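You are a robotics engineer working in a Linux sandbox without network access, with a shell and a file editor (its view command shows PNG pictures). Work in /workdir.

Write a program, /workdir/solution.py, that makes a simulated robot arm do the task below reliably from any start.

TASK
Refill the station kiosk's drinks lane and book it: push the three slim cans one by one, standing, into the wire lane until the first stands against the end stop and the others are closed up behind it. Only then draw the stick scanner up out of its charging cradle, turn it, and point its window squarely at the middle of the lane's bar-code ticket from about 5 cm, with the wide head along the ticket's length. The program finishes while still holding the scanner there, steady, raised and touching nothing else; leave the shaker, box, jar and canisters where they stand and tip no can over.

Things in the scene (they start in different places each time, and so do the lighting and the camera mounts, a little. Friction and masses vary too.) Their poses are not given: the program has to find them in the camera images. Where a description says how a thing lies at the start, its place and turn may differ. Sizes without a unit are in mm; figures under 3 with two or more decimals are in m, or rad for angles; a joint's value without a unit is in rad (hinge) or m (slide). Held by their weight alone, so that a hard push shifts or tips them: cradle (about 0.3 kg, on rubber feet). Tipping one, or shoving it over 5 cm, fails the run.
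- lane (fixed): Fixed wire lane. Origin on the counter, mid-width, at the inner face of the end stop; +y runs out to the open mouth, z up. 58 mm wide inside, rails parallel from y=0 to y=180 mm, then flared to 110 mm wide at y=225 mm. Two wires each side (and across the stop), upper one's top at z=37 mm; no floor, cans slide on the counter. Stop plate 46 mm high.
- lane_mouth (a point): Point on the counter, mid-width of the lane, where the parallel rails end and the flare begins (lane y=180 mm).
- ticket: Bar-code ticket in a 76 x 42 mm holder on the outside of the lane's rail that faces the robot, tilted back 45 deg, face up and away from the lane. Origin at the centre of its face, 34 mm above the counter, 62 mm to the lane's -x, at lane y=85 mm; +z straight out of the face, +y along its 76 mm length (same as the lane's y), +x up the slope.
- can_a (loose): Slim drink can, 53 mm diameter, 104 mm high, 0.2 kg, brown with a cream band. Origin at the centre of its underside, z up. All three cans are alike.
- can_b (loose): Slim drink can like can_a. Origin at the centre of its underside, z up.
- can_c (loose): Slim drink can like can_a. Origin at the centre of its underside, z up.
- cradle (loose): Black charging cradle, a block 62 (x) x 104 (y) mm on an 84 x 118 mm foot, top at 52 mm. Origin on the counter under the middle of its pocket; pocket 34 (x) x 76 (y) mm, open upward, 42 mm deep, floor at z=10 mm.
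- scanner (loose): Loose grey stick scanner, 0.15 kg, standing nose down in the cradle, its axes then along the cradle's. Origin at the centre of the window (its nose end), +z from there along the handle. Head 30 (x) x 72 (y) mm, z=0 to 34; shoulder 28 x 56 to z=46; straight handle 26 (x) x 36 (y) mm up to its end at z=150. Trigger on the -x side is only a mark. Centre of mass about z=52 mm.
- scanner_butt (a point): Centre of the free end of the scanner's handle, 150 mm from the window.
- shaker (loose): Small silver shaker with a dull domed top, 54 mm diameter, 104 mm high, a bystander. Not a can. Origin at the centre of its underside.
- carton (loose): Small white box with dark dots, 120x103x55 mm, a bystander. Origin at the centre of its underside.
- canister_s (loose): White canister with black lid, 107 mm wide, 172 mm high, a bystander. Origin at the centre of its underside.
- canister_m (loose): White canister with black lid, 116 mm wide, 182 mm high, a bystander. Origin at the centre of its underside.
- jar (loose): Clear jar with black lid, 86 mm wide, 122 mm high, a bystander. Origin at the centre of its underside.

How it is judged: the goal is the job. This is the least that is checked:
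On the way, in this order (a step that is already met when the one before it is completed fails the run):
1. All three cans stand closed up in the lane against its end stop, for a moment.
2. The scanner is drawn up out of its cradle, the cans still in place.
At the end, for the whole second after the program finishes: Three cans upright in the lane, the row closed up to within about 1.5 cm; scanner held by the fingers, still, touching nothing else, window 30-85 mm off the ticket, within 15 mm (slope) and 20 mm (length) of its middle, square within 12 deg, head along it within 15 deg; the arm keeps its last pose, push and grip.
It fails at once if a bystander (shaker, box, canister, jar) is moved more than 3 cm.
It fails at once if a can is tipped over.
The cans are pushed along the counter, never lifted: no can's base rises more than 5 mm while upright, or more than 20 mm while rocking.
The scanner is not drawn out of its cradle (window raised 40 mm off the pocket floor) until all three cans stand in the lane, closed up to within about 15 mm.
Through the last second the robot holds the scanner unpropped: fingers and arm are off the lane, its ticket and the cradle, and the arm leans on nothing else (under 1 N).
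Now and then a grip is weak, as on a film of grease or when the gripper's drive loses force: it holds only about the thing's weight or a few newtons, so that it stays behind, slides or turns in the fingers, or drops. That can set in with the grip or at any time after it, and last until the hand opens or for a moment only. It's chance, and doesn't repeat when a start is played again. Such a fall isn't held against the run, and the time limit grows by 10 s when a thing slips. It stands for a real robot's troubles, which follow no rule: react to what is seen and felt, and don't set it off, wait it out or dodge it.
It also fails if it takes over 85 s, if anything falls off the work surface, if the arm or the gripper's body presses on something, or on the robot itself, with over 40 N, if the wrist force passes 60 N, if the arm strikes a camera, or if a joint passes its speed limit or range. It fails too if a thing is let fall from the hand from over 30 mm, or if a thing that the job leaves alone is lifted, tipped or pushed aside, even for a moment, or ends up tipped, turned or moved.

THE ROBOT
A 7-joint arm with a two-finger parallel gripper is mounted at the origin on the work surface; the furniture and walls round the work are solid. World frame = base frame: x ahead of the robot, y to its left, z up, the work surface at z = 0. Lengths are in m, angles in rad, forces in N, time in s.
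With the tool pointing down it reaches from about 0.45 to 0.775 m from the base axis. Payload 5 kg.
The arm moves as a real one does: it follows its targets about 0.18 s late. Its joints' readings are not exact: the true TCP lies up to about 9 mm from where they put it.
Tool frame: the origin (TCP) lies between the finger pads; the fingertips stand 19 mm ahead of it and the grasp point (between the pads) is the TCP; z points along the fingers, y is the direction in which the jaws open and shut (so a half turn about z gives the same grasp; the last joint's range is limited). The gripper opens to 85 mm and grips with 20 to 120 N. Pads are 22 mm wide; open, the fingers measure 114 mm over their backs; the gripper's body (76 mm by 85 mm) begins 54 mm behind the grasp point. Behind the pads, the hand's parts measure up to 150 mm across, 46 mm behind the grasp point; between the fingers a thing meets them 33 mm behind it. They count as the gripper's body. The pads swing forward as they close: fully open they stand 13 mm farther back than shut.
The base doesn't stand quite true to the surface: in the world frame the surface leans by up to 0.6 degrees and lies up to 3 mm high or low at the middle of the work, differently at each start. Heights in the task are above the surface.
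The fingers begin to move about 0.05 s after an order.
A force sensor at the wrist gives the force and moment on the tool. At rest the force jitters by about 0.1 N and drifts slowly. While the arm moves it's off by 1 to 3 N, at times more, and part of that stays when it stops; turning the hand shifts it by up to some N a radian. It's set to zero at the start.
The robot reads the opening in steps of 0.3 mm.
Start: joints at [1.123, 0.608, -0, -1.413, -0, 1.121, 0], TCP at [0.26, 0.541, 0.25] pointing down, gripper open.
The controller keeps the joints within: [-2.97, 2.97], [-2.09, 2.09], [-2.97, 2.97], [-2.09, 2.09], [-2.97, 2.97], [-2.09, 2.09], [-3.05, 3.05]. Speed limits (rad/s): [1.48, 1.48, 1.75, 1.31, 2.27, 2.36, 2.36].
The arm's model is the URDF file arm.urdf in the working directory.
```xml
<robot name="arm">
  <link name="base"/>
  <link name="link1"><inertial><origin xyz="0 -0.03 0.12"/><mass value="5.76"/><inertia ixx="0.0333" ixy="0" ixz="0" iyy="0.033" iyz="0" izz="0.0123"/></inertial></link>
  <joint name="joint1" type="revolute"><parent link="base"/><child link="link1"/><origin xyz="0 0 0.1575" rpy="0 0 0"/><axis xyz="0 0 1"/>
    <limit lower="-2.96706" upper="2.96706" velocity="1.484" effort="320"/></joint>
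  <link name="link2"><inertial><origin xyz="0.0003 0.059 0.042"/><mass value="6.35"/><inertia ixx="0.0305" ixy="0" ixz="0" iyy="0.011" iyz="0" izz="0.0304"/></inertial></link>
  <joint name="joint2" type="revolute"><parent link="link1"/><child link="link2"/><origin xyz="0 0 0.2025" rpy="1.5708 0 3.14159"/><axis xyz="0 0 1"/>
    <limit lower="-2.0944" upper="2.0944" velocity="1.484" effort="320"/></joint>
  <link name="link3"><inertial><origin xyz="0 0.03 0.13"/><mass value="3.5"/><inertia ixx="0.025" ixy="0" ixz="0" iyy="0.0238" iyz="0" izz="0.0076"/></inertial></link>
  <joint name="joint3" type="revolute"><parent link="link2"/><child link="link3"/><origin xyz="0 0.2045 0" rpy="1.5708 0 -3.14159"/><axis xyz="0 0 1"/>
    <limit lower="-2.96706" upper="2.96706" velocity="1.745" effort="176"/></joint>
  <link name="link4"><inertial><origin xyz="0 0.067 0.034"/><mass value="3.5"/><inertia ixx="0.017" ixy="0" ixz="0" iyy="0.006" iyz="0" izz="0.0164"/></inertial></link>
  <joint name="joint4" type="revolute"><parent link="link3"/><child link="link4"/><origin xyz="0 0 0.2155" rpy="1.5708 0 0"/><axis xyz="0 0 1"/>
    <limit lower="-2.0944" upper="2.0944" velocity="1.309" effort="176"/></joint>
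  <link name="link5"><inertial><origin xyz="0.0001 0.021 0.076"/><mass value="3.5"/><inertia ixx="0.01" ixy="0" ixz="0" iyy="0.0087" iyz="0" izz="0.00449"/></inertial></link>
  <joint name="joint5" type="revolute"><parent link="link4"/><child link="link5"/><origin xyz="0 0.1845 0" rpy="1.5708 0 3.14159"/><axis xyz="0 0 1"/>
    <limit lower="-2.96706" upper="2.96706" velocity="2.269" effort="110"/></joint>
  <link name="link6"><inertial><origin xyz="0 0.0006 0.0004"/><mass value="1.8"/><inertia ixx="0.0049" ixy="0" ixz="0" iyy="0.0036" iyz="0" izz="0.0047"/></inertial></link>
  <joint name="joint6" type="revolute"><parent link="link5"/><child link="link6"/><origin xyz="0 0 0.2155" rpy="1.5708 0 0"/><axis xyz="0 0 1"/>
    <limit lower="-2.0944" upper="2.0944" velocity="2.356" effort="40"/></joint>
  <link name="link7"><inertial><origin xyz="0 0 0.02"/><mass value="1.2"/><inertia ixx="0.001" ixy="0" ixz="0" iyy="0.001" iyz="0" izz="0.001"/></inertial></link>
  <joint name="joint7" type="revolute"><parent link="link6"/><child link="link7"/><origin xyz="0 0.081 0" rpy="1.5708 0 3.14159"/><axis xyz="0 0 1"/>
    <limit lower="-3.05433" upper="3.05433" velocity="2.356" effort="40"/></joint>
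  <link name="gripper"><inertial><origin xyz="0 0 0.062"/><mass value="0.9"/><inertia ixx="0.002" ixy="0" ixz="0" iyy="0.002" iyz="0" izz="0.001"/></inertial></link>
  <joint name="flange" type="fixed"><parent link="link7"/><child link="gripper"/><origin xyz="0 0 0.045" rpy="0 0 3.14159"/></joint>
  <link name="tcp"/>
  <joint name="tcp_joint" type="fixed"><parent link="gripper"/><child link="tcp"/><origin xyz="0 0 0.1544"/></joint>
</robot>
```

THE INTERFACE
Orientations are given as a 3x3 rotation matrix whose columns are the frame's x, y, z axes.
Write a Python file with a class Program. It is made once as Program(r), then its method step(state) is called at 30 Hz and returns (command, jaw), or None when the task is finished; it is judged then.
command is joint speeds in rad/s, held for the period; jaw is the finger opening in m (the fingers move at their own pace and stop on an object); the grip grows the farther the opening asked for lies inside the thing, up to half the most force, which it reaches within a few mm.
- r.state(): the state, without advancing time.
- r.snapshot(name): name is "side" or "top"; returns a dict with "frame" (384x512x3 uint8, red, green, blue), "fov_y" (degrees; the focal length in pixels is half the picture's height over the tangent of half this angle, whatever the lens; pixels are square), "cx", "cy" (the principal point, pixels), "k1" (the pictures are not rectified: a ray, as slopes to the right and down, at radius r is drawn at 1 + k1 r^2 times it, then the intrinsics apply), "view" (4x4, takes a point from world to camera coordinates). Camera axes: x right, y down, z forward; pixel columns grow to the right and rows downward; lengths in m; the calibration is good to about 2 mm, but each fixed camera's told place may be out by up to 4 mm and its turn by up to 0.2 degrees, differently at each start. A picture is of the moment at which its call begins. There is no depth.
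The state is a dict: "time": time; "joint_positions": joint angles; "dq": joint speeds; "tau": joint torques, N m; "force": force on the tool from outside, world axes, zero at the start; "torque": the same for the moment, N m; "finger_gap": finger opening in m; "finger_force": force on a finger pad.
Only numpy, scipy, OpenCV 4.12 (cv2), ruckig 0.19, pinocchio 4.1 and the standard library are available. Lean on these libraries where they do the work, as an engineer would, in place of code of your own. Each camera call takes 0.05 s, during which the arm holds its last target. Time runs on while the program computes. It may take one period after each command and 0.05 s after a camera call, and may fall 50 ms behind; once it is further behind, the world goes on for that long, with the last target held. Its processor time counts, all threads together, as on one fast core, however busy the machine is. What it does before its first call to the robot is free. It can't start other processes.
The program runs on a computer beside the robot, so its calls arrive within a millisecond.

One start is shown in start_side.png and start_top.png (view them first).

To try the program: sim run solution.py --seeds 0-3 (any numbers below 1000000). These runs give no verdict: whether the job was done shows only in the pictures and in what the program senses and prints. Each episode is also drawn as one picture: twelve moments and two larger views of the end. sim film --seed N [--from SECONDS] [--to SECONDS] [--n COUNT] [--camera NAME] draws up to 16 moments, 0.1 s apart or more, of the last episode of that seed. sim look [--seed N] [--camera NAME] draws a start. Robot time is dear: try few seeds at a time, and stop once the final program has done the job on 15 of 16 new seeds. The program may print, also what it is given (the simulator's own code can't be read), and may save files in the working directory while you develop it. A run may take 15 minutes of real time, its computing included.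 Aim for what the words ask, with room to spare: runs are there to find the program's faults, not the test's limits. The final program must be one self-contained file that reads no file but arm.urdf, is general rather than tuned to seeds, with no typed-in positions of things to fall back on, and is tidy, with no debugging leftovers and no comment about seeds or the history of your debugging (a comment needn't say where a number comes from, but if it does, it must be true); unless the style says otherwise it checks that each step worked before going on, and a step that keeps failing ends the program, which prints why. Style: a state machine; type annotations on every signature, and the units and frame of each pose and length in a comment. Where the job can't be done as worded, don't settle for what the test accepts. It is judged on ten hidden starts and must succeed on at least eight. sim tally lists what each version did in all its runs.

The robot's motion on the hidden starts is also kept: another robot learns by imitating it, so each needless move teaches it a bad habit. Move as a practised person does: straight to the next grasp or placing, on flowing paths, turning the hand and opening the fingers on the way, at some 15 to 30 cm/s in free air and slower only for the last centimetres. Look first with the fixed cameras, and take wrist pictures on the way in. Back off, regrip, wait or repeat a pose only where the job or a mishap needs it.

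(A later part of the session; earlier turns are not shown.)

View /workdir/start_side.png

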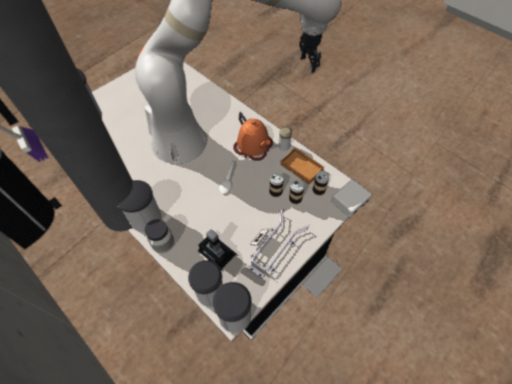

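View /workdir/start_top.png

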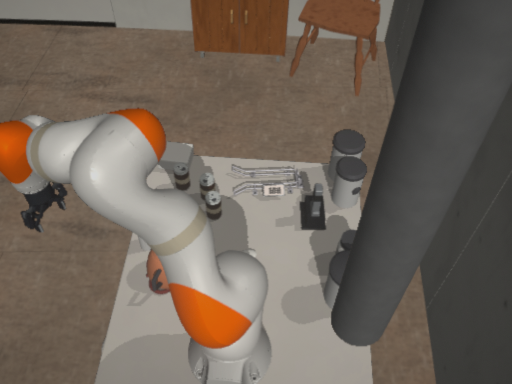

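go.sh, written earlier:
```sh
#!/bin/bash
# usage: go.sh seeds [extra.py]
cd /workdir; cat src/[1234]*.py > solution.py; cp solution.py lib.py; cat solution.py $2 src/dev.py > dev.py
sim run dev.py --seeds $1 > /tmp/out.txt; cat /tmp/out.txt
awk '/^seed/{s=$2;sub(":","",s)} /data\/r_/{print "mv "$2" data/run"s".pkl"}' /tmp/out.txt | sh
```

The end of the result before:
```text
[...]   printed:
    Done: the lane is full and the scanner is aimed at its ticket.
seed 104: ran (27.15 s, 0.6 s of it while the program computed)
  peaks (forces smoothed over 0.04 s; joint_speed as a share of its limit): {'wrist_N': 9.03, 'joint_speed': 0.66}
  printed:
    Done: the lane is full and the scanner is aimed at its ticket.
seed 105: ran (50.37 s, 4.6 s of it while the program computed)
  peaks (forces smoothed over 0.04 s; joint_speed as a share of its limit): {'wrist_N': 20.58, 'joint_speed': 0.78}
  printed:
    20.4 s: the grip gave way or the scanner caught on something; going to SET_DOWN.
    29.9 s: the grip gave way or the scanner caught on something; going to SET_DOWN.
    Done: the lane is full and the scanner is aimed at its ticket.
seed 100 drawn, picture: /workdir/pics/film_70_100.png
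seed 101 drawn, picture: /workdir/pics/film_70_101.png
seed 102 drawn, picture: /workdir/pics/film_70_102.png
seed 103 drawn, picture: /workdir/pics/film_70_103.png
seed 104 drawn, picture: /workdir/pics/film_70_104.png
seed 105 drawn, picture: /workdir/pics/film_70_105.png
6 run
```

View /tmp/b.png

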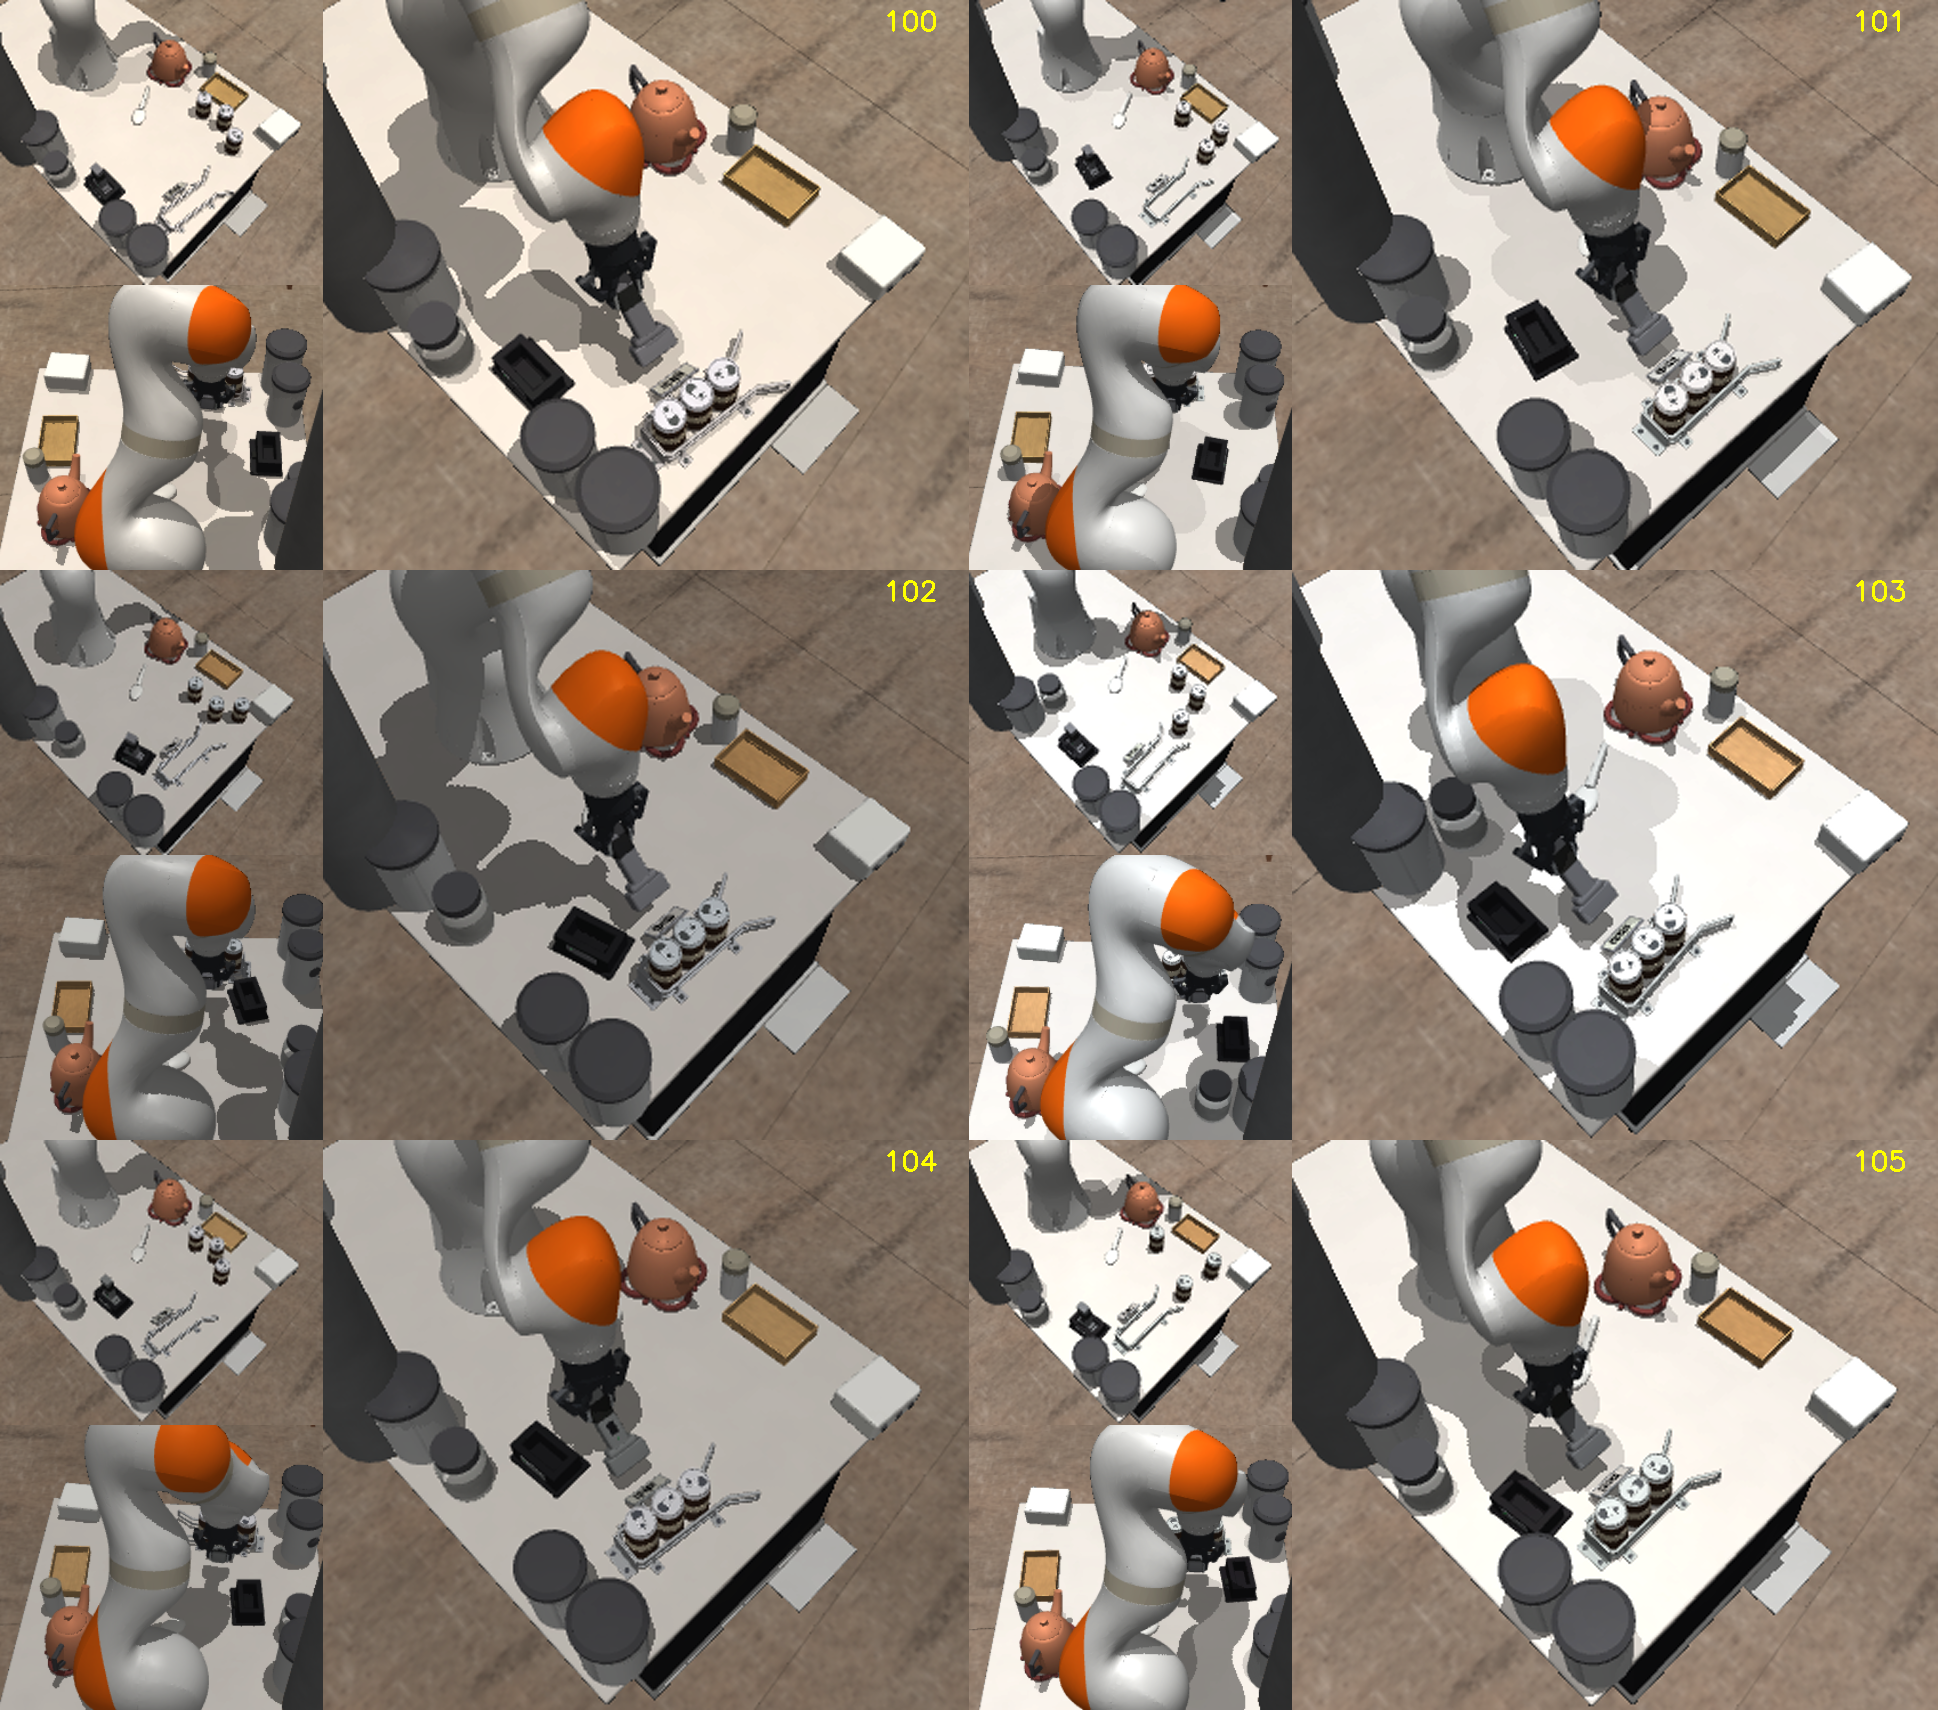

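```bash
cd /workdir && cat go.sh src/dev.py show.py && cat src/4_prog.py
```

```bash
cd /workdir && sim film --seed 102 --from 6.5 --to 10 --n 12 --camera top; sim film --seed 105 --from 18.5 --to 31 --n 16 --camera side; sim tally | tail -20
```

```text
#!/bin/bash
# usage: go.sh seeds [extra.py]
cd /workdir; cat src/[1234]*.py > solution.py; cp solution.py lib.py; cat solution.py $2 src/dev.py > dev.py
sim run dev.py --seeds $1 > /tmp/out.txt; cat /tmp/out.txt
awk '/^seed/{s=$2;sub(":","",s)} /data\/r_/{print "mv "$2" data/run"s".pkl"}' /tmp/out.txt | sh


import pickle
np.set_printoptions(precision=1, suppress=True, linewidth=200)
_P = Program
_fc = find_can
def find_can(v, p):
    import sys
    f = _fc(v, p)
    if sys._getframe(1).f_code.co_name != 'find_cans': print('can %.2f' % f.score, (f.pose[:3, 3] - p)[:2] * 1e3, end='; ')
    return f
_held = find_held_scanner
_dk = find_docked_scanner
def find_docked_scanner(*a):
    f = _dk(*a); print('docked %.2f' % f.score); return f
def find_held_scanner(v, h, e, c):
    f = _held(v, h, e, c); print('held %.2f' % f.score, local(e, f.pose[:3, 3]) * 1e3, '%.0f deg' % np.degrees(angle_between(e, f.pose))); return f
_loose = find_loose_scanner
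def find_loose_scanner(*a):
    f = _loose(*a); print('loose %.2f' % f.score, f.pose[:3, 3] * 1e3, f.pose[2, :3] * 100); return f
class Spy:
    def __init__(s, r): s.r = r; s.shots = []
    def state(s): return s.r.state()
    def snapshot(s, n):
        st = s.r.state(); x = s.r.snapshot(n); s.shots.append((n, st, x, dict((k, v) for k, v in vars(s.p).items() if isinstance(v, np.ndarray)))); return x
class Program(_P):
    def __init__(s, r):
        s.spy = Spy(r); s.spy.p = s; s.log = []; super().__init__(s.spy)
    def learn_error(s, a, b):
        super().learn_error(a, b); print('error', s.error * 1e3)
    def step(s, st):
        try: c = super().step(st)
        except Exception:
            import traceback; print(traceback.format_exc()); c = None
        if st['time'] > 55: c = None
        s.log.append((st, s.q.copy(), c))
        if c is None:
            d = {k: v for k, v in vars(s).items() if isinstance(v, (np.ndarray, dict))}
            if getattr(s, 'grasp', None): d['grasp'] = tuple(s.grasp)
            F = np.array([np.linalg.norm(l[0]['force']) for l in s.log]); print('knocks', ['%.1fs %.0fN' % (s.log[i][0]['time'], F[i]) for i in range(len(F)) if F[i] > 6.5 and F[i] == F[max(0, i - 10):i + 10].max()])
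            f = 'data/r_%d.pkl' % int(abs(s.spy.shots[0][2]['view'][0][3]) * 1e7)
            pickle.dump(dict(log=s.log, shots=s.spy.shots, **d), open(f, 'wb')); print('%.1f' % st['time'], f)
        return c
import sys
from util import *
from lib import *
d=pickle.load(open(f'data/run{sys.argv[1]}.pkl','rb'));arm=Arm();ims=[]
for n,st,s,_ in d['shots'][2:]:
    T=arm.pose(st['joint_positions']);c=np.clip(proj(s,T[:3,3]-[0,0,.04]).astype(int),40,[470,340])
    im=cv2.resize(s['frame'][c[1]-40:c[1]+40,c[0]-40:c[0]+40,::-1],None,fx=5,fy=5,interpolation=cv2.INTER_CUBIC);cv2.putText(im,'%s %.1f'%(n,st['time']),(5,20),0,.6,(0,0,255));ims.append(im)
while len(ims)%5: ims.append(ims[0]*0)
cv2.imwrite('/tmp/a.png',np.vstack([np.hstack(ims[j:j+5]) for j in range(0,len(ims),5)]))
if len(sys.argv)>2:
  a,b,k=float(sys.argv[2]),float(sys.argv[3]),int(sys.argv[4]);L=d['lane'];np.set_printoptions(precision=1)
  for st,q,c in d['log'][::k]:
    if a<=st['time']<=b:
        T=arm.pose(st['joint_positions']);print('%.2f'%st['time'],local(L,T[:3,3])*1e3,((arm.pose(q)-T)[:3,3]@L[:3,:3])*1e3,'F',st['force']@L[:3,:3],'M',(st['torque']@L[:3,:3]*1e3).round(),'%.1f %.0f'%(st['finger_gap']*1e3,st['finger_force']))
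# ---------------------------------------------------------------- the state machine

SEEN = 0.14  # least score at which a thing counts as seen
BUMP_FORCE = 22.0  # N at the wrist that stops any move
STOP_TORQUE = 0.25  # N m at the wrist, over the row's drag, that tells of the end stop
LANDING_FORCE = 4.0  # N upward that tells of having come down on something
FIRM_GRIP = 20.0  # N on a pad
SLIP_TURN, SLIP_SHIFT = np.radians(7), 0.012  # rad, m: a scanner seen farther out has slipped
MAX_TRIES = 4


class Step(Enum):
    SURVEY = auto()
    PUSH = auto()
    CHECK_ROW = auto()
    FIND_CANS = auto()
    REACH = auto()
    GRIP = auto()
    AIM = auto()
    CHECK_AIM = auto()
    SET_DOWN = auto()
    FIND_SCANNER = auto()
    DONE = auto()


class GiveUp(Exception):
    """The job cannot go on; the message says why."""


Command = tuple[Array, float]  # joint speeds (rad/s) and finger opening (m)
Action = Generator[Command, None, Step]  # a step's commands, then the step that follows


def seen(fit: Fit, name: str) -> Array:
    """The pose (m, counter frame) of a thing that the job cannot do without."""
    if fit.score < SEEN:
        raise GiveUp(f"cannot see the {name}")
    return fit.pose


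class Program:
    """Each step is a generator that yields one command per period and returns the next step."""

    def __init__(self, r: Any) -> None:
        cv2.setNumThreads(1)
        self.robot, self.arm = r, Arm()
        self.state: dict[str, Any] = r.state()
        self.q = np.array(self.state["joint_positions"])  # rad, the joints' targets
        self.target = Waypoint(self.arm.pose(self.q), JAW_MAX, FREE_SPEED)
        self.lookout = planar(0, 0, -self.q[0] / 2) @ self.target.pose  # m, counter frame: hides nothing
        self.leaving: list[Waypoint] = []  # how the next move begins, to get clear of the last place
        self.error = np.zeros(3)  # m, of the joint readings; see `as_read`
        self.eased_error = np.zeros(3)  # m, follows `error` without jumps
        self.corrections: dict[str, Array] = {}  # m, per camera; see `View`
        self.first_views: dict[str, View] = {}
        self.lane = self.cradle = self.carton = self.scanner = np.eye(4)  # poses, m, counter frame
        self.hold = np.eye(4)  # pose of the tool in the scanner frame, m
        self.pushes: list[Push] = []
        self.tries: Counter[Step] = Counter()
        self.commands = self.run()

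    def step(self, state: dict[str, Any]) -> Command | None:
        self.state = state
        return next(self.commands, None)

    def run(self) -> Generator[Command, None, None]:
        actions: dict[Step, Callable[[], Action]] = {
            Step.SURVEY: self.survey, Step.PUSH: self.push, Step.CHECK_ROW: self.check_row,
            Step.FIND_CANS: self.find_cans, Step.REACH: self.reach, Step.GRIP: self.grip,
            Step.AIM: self.aim, Step.CHECK_AIM: self.check_aim, Step.SET_DOWN: self.set_down,
            Step.FIND_SCANNER: self.find_scanner}
        step = Step.SURVEY
        try:
            while step is not Step.DONE:
                step = yield from actions[step]()
            print("Done: the lane is full and the scanner is aimed at its ticket.")
        except GiveUp as reason:
            print(f"Giving up in {step.name}: {reason}.")

    def retry(self, step: Step, reason: str) -> Step:
        """Go to a step that puts a mishap right, unless it has been tried too often."""
        self.tries[step] += 1
        if self.tries[step] > MAX_TRIES:
            raise GiveUp(f"{reason}, again and again")
        print(f"{self.state['time']:.1f} s: {reason}; going to {step.name}.")
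        return step

    # Moving and sensing

    def command(self, point: Waypoint) -> Command:
        self.target = point
        self.eased_error = self.eased_error + 0.2 * (self.error - self.eased_error)
        q = self.arm.solve(as_read(point.pose, self.eased_error), point.swing, self.q)
        limits = self.arm.model.upperPositionLimit - 0.015  # rad
        speeds = (np.clip(q, -limits, limits) - self.q) / PERIOD
        speeds /= max(1.0, np.max(np.abs(speeds) / self.arm.model.velocityLimit) / 0.85)
        self.q = self.q + speeds * PERIOD
        return speeds, float(point.jaw)

    def follow(self, route: Sequence[Waypoint],
               until: Callable[[], bool] | None = None) -> Generator[Command, None, bool]:
        """Move along a route; False if a bump or `until` has stopped the hand short."""
        most_force = max(BUMP_FORCE, np.linalg.norm(self.state["force"]) + 10)  # N
        for point in blend([self.target, *route]):
            if np.linalg.norm(self.state["force"]) > most_force or (until and until()):
                yield self.command(self.target._replace(pose=self.hand()))
                return False
            yield self.command(point)
        return True

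    def dwell(self, seconds: float, jaw: float | None = None) -> Generator[Command, None, None]:
        """Let the arm catch up, or the fingers move to an opening (m)."""
        for _ in range(round(seconds / PERIOD)):
            yield self.command(self.target if jaw is None else self.target._replace(jaw=jaw))

    def way_to(self, goal: Waypoint) -> list[Waypoint]:
        """A route out of the present place and over to a goal in free air."""
        route, self.leaving = self.leaving, []
        return route + transit(self.arm, route[-1] if route else self.target, goal)

    def hand(self) -> Array:
        """The tool's present pose (m, counter frame)."""
        return as_read(self.arm.pose(np.asarray(self.state["joint_positions"])), -self.error)

    def look(self, camera: str) -> View:
        """A picture, with `state` brought up to its moment."""
        self.state = self.robot.state()
        return View(self.robot.snapshot(camera), self.corrections[camera])

    def learn_error(self, expected: Array, found: Array) -> None:
        """Correct the hand's place by where a point on it was found (both m, counter frame)."""
        x, y = self.hand()[:2, 3]
        self.error = self.error + local(planar(0, 0, np.arctan2(y, x)), expected - found)

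    def can_in_fork(self) -> Array:
        """Centre (m, counter frame) of a can that the fingertips push toward the end stop."""
        hand, gap = self.hand(), min(self.state["finger_gap"], 2 * CAN_RADIUS)
        ahead = -np.sign(hand[:3, 0] @ self.lane[:3, 1]) * X  # tool frame
        touch = place(hand, PAD_HALF_WIDTH * ahead + fingertip(gap) * Z) * (X + Y)
        return touch + np.sqrt(CAN_RADIUS ** 2 - (gap / 2) ** 2) * unit(hand[:3, :3] @ ahead * (X + Y))

    def has_handle(self) -> bool:
        return abs(self.state["finger_gap"] - HANDLE_WIDTH) < 0.005

    def grip_is_firm(self) -> bool:
        return self.has_handle() and self.state["finger_force"] > FIRM_GRIP

    # The steps

    def survey(self) -> Action:
        """Find everything, the hand included, in one picture from each camera, and plan the pushes."""
        shots = {camera: self.robot.snapshot(camera) for camera in ("side", "top")}
        as_told = [View(shot, np.zeros(3)) for shot in shots.values()]
        cradle = seen(find_cradle(as_told), "cradle")
        self.corrections = dict(zip(shots, reconcile(as_told, cradle)))
        self.first_views = {camera: View(shot, self.corrections[camera]) for camera, shot in shots.items()}
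        views = side, top = list(self.first_views.values())
        self.cradle = refine(views, dock_model, cradle, flat(0.003, 0.03)).pose
        self.scanner = self.cradle @ DOCKED
        self.lane = refine([side], lane_model, seen(find_lane(side, top), "lane"), flat(0.0007)).pose
        self.carton = find_carton(views, self.lane).pose
        hand = seen(find_hand(views, self.hand(), self.state["finger_gap"]), "hand")
        self.learn_error(self.hand()[:3, 3], hand[:3, 3])
        self.eased_error = self.error
        self.plan_cans(side)
        yield self.command(self.target._replace(pose=self.hand()))
        return Step.PUSH

    def plan_cans(self, side: View) -> None:
        inside, outside = [], []  # centres, m, counter frame
        for fit in find_cans(side):
            can = seen(fit, "three cans standing")[:3, 3]
            x, y, _ = local(self.lane, can)  # m, lane frame
            (inside if abs(x) < WIRE_X and y < GATE_Y + 0.015 else outside).append(can)
        self.pushes = plan_pushes(outside, self.lane, self.carton, self.error)
        if len(inside) + len(self.pushes) < CAN_COUNT:
            raise GiveUp("a can stands where it cannot be pushed into the lane")
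        if inside:
            hindmost = max(inside, key=lambda can: local(self.lane, can)[1])
            if not outside or local(self.lane, hindmost)[1] > ROW_END_Y + CAN_RADIUS:
                self.pushes.insert(0, straight_push(hindmost, self.lane))

    def push(self) -> Action:
        """Bring the next can just inside the lane; it moves the earlier ones on ahead of it."""
        centres, poses, gaps = self.pushes.pop(0)
        rear = X  # tool frame
        flipped = self.target.pose[:3, 0] @ self.lane[:3, 1] < 0
        if not within_twist(poses) or (flipped and within_twist(poses @ HALF_TURN)):
            poses, rear = poses @ HALF_TURN, -X

        def in_lane(y: float, speed: float) -> Waypoint:  # y: m, lane y of the can; speed: m/s
            onward = (y - local(self.lane, centres[-1])[1]) * self.lane[:3, 1]
            return Waypoint(shift(onward) @ poses[-1], gaps[-1], speed)

        gone = np.cumsum(np.linalg.norm(np.diff(centres, axis=0), axis=1))  # m
        speeds = np.minimum(np.interp(gone, [0.02, 0.04], [TOUCH_SPEED, PUSH_SPEED]),
                            np.interp(gone[-1] - gone, [0.04, 0.08], [LANE_SPEED, PUSH_SPEED]))
        route = self.way_to(Waypoint(overhead(poses[0]), gaps[0], FREE_SPEED))
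        route += map(Waypoint, poses, gaps, np.r_[NEAR_SPEED, speeds])
        route.append(in_lane(ROW_END_Y + 0.005, LANE_SPEED))
        if self.pushes:
            first = len(self.pushes) == CAN_COUNT - 1
            yield from self.follow(route, self.gate_check(centres[1]) if first else None)
        else:
            yield from self.follow(route + [in_lane(ROW_END_Y - 0.010, FEEL_SPEED)], self.end_stop_check())
        back = shift(0.016 * Z) @ self.target.pose @ shift(0.016 * rear)  # pose, m, counter frame
        self.leaving = [Waypoint(back, gaps[-1], NEAR_SPEED), Waypoint(overhead(back), gaps[-1], FREE_SPEED)]
        return Step.CHECK_ROW

    def gate_check(self, start: Array) -> Callable[[], bool]:
        """A watch that centres the hand on the lane from one picture of the can nearing the flare.

        start: where the can stood (m, counter frame).
        """
        looked = False

        def can_is_lost() -> bool:
            nonlocal looked
            x, y, _ = local(self.lane, self.can_in_fork())  # m, lane frame
            pushing = (self.hand()[2, 3] < CAN_HEIGHT - 0.015
                       and np.linalg.norm(self.can_in_fork() - start) > RUN_UP + 0.004)
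            if looked or not pushing or abs(x) > WIRE_X or y > FLARE_Y + 0.005:
                return False
            looked = True
            side = self.look("side")
            can = find_can(side, self.can_in_fork())
            if can.score > SEEN:
                self.learn_error(self.can_in_fork(), can.pose[:3, 3])
            return can.score < SEEN

        return can_is_lost

    def end_stop_check(self) -> Callable[[], bool]:
        """A watch for the row meeting the stop. The wrist's torque shows it more cleanly than its force."""
        drag: list[float] = []  # N m about the lane's x axis

        def row_is_home() -> bool:
            torque = float(self.state["torque"] @ self.lane[:3, 0])
            x, y, _ = local(self.lane, self.can_in_fork())  # m, lane frame
            if abs(x) > WIRE_X or y > ROW_END_Y + 0.012:
                drag.append(torque)
                return False
            return bool(drag) and torque > np.median(drag[-10:]) + STOP_TORQUE

        return row_is_home

    def check_row(self) -> Action:
        """See that the front can, which no other hides, has got as far as only a full row takes it."""
        yield from self.dwell(0.1)
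        side = self.look("side")
        last_y = local(self.lane, self.can_in_fork())[1]  # m, lane y
        front_y = last_y - 2 * CAN_RADIUS * (CAN_COUNT - 1 - len(self.pushes))  # m, lane y
        front = find_can(side, place(self.lane, front_y * Y))
        found_y = local(self.lane, front.pose[:3, 3])[1]  # m, lane y
        if last_y > MOUTH_Y - CAN_RADIUS or front.score < SEEN or abs(found_y - front_y) > 0.009:
            return self.retry(Step.FIND_CANS, "a can is not in its place in the lane")
        if not self.pushes and found_y > CAN_RADIUS + 0.006:
            return self.retry(Step.FIND_CANS, "the row is short of the end stop")
        return Step.PUSH if self.pushes else Step.REACH

    def find_cans(self) -> Action:
        yield from self.follow(self.way_to(Waypoint(self.lookout, self.target.jaw, FREE_SPEED)))
        self.plan_cans(self.look("side"))
        return Step.PUSH

    def reach(self) -> Action:
        """Bring the open fingers down on either side of the scanner's handle."""
        grasp = plan_grasp(self.arm, self.q, self.scanner, self.lane, self.cradle, self.error)
        if grasp is None:
            raise GiveUp("the scanner lies where no grip lets the arm aim it")
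        self.scanner, self.hold = grasp.scanner, grasp.hold
        pose = self.scanner @ self.hold  # of the tool, m, counter frame
        above = overhead(shift(0.055 * Z) @ pose @ shift(-0.025 * Z))  # m, counter frame
        route = self.way_to(Waypoint(above, grasp.opening, FREE_SPEED, grasp.swing))
        goal = Waypoint(pose, grasp.opening, NEAR_SPEED, grasp.swing)
        if pose[2, 3] < CAN_HEIGHT:  # down by the counter, the fingers might meet it or the cradle
            route.append(goal._replace(pose=shift(0.05 * Z) @ pose))
            goal = goal._replace(speed=2 * FEEL_SPEED)
        if not (yield from self.follow([*route, goal], lambda: self.state["force"][2] > 2 * LANDING_FORCE)):
            return self.retry(Step.FIND_SCANNER, "the hand met something on its way to the scanner")
        return Step.GRIP

    def grip(self) -> Action:
        for _ in range(round(1.0 / PERIOD)):
            yield from self.dwell(PERIOD, jaw=0.0)
            if self.grip_is_firm():
                drawn = overhead(shift(DRAW_HEIGHT * Z) @ self.target.pose)  # m, counter frame
                self.leaving = [self.target._replace(pose=drawn, speed=NEAR_SPEED)]
                return Step.AIM
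        if not self.has_handle():
            return self.retry(Step.FIND_SCANNER, "the fingers missed the handle")
        yield from self.dwell(0.4, OPEN_JAW)
        return self.retry(Step.GRIP, "the grip is weak")

    def aim(self) -> Action:
        """Draw the scanner up, turn it and bring its window before the ticket, in one move."""
        pose = self.lane @ AIMED @ self.hold  # of the tool, m, counter frame
        effort, q = easiest_posture(self.arm, as_read(pose, self.error), self.q)
        if not np.isfinite(effort):
            return self.retry(Step.SET_DOWN, "the scanner cannot be aimed with this grip")
        above = shift(0.03 * Z) @ pose  # from here even a sagging scanner clears the cradle
        route = self.way_to(Waypoint(above, 0.0, CARRY_SPEED, q[2])) + [Waypoint(pose, 0.0, LANE_SPEED, q[2])]
        if not (yield from self.follow(route, lambda: not self.grip_is_firm())):
            return self.retry(Step.SET_DOWN, "the grip gave way or the scanner caught on something")
        return Step.CHECK_AIM

    def check_aim(self) -> Action:
        """See that the scanner still sits in the fingers as it was taken."""
        yield from self.dwell(0.3)
        side = self.look("side")
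        expected = self.hand() @ np.linalg.inv(self.hold)  # pose, m, counter frame
        scanner = find_held_scanner(side, self.hand(), expected, self.cradle)
        turned = angle_between(scanner.pose, expected)  # rad
        hold = np.linalg.inv(scanner.pose) @ self.hand()  # pose, m, scanner frame
        slid = abs(hold[2, 3] - self.hold[2, 3])  # m, scanner z
        if self.grip_is_firm() and scanner.score > 1.5 * SEEN and turned < SLIP_TURN and slid < SLIP_SHIFT:
            return Step.DONE
        return self.retry(Step.SET_DOWN, "the scanner has slipped in the fingers")

    def set_down(self) -> Action:
        """Stand a badly held scanner up for a new grip: in the cradle if still in it, else on the counter."""
        if not self.has_handle():
            return Step.FIND_SCANNER
        pose = self.scanner @ self.hold  # of the tool, m, counter frame
        docked = np.linalg.norm(local(self.cradle @ DOCKED, self.scanner[:3, 3])) < 0.008
        if docked and np.linalg.norm(local(pose, self.hand()[:3, 3])) < POCKET_DEPTH:
            route = [self.target._replace(pose=pose, speed=FEEL_SPEED)]
        else:
            yield from self.dwell(0.2)
            side = self.look("side")
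            expected = self.hand() @ np.linalg.inv(self.hold)  # pose, m, counter frame
            scanner, score = find_held_scanner(side, self.hand(), expected, self.cradle)
            pose = self.lane @ SET_ASIDE @ np.linalg.inv(scanner if score > SEEN else expected) @ self.hand()
            # Tool poses, m, counter frame: the descent is slow from where the window could first touch.
            feeling = shift((LONGEST_HANG - pose[2, 3]) * Z) @ pose
            above = shift(0.05 * Z) @ feeling
            lifted = shift(max(above[2, 3] - self.target.pose[2, 3], 0) * Z) @ self.target.pose
            self.leaving = [self.target._replace(pose=lifted, speed=NEAR_SPEED)]
            route = self.way_to(Waypoint(above, 0.0, CARRY_SPEED))
            route += [Waypoint(feeling, 0.0, LANE_SPEED), Waypoint(shift(-0.02 * Z) @ pose, 0.0, FEEL_SPEED)]
        yield from self.follow(route, lambda: self.state["force"][2] > LANDING_FORCE or not self.has_handle())
        return Step.FIND_SCANNER

    def find_scanner(self) -> Action:
        """Let go, clear the cameras' view and see where the scanner has come to rest."""
        yield from self.dwell(0.4, HANDLE_WIDTH + 0.02)
        clear = overhead(shift(DRAW_HEIGHT * Z) @ self.target.pose)  # m, counter frame
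        self.leaving = [self.target._replace(pose=clear, speed=NEAR_SPEED)]
        yield from self.follow(self.way_to(Waypoint(self.lookout, OPEN_JAW, FREE_SPEED)))
        views = [self.look(camera) for camera in self.first_views]
        self.cradle = refine(views, lambda eye: outline(CRADLE, eye), self.cradle, flat(0.004, 0.05), 5).pose
        scanner = find_docked_scanner(views, self.cradle)
        if scanner.score < 2 * SEEN:
            changes = list(map(View.changes_since, views, self.first_views.values()))
            scanner = find_loose_scanner(changes, self.lane, self.cradle)
        self.scanner = seen(scanner, "scanner")
        return Step.REACH
```

```text
picture: /workdir/pics/part_1_102.png
picture: /workdir/pics/part_2_105.png
version 1, probe.py: 40 runs, on seeds 0-39; peak wrist force 0 N, highest fall 0 mm, largest shift of a thing to be left alone 0 mm
version 2, dev.py: 1 runs, on seeds 5; peak wrist force 24 N, highest fall 0 mm, largest shift of a thing to be left alone 0 mm
version 3, dev.py: 4 runs, on seeds 6-7,17,29; peak wrist force 25 N, highest fall 183 mm, largest shift of a thing to be left alone 0 mm
version 4, dev.py: 3 runs, on seeds 0,20-21; peak wrist force 45 N, highest fall 0 mm, largest shift of a thing to be left alone 0 mm
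version 5, dev.py: 4 runs, on seeds 1-4; peak wrist force 0 N, highest fall 0 mm, largest shift of a thing to be left alone 0 mm
version 6, dev.py: 4 runs, on seeds 1-4; peak wrist force 58 N, highest fall 47 mm, largest shift of a thing to be left alone 0 mm
version 7, dev.py: 4 runs, on seeds 1-2,4-5; peak wrist force 40 N, highest fall 42 mm, largest shift of a thing to be left alone 0 mm
version 8, dev.py: 1 runs, on seeds 5; peak wrist force 7 N, highest fall 52 mm, largest shift of a thing to be left alone 0 mm
version 9, dev.py: 3 runs, on seeds 15,20,29; peak wrist force 9 N, highest fall 0 mm, largest shift of a thing to be left alone 0 mm
version 10, solution.py as it stands: 6 runs, on seeds 100-105; peak wrist force 27 N, highest fall 0 mm, largest shift of a thing to be left alone 0 mm
```

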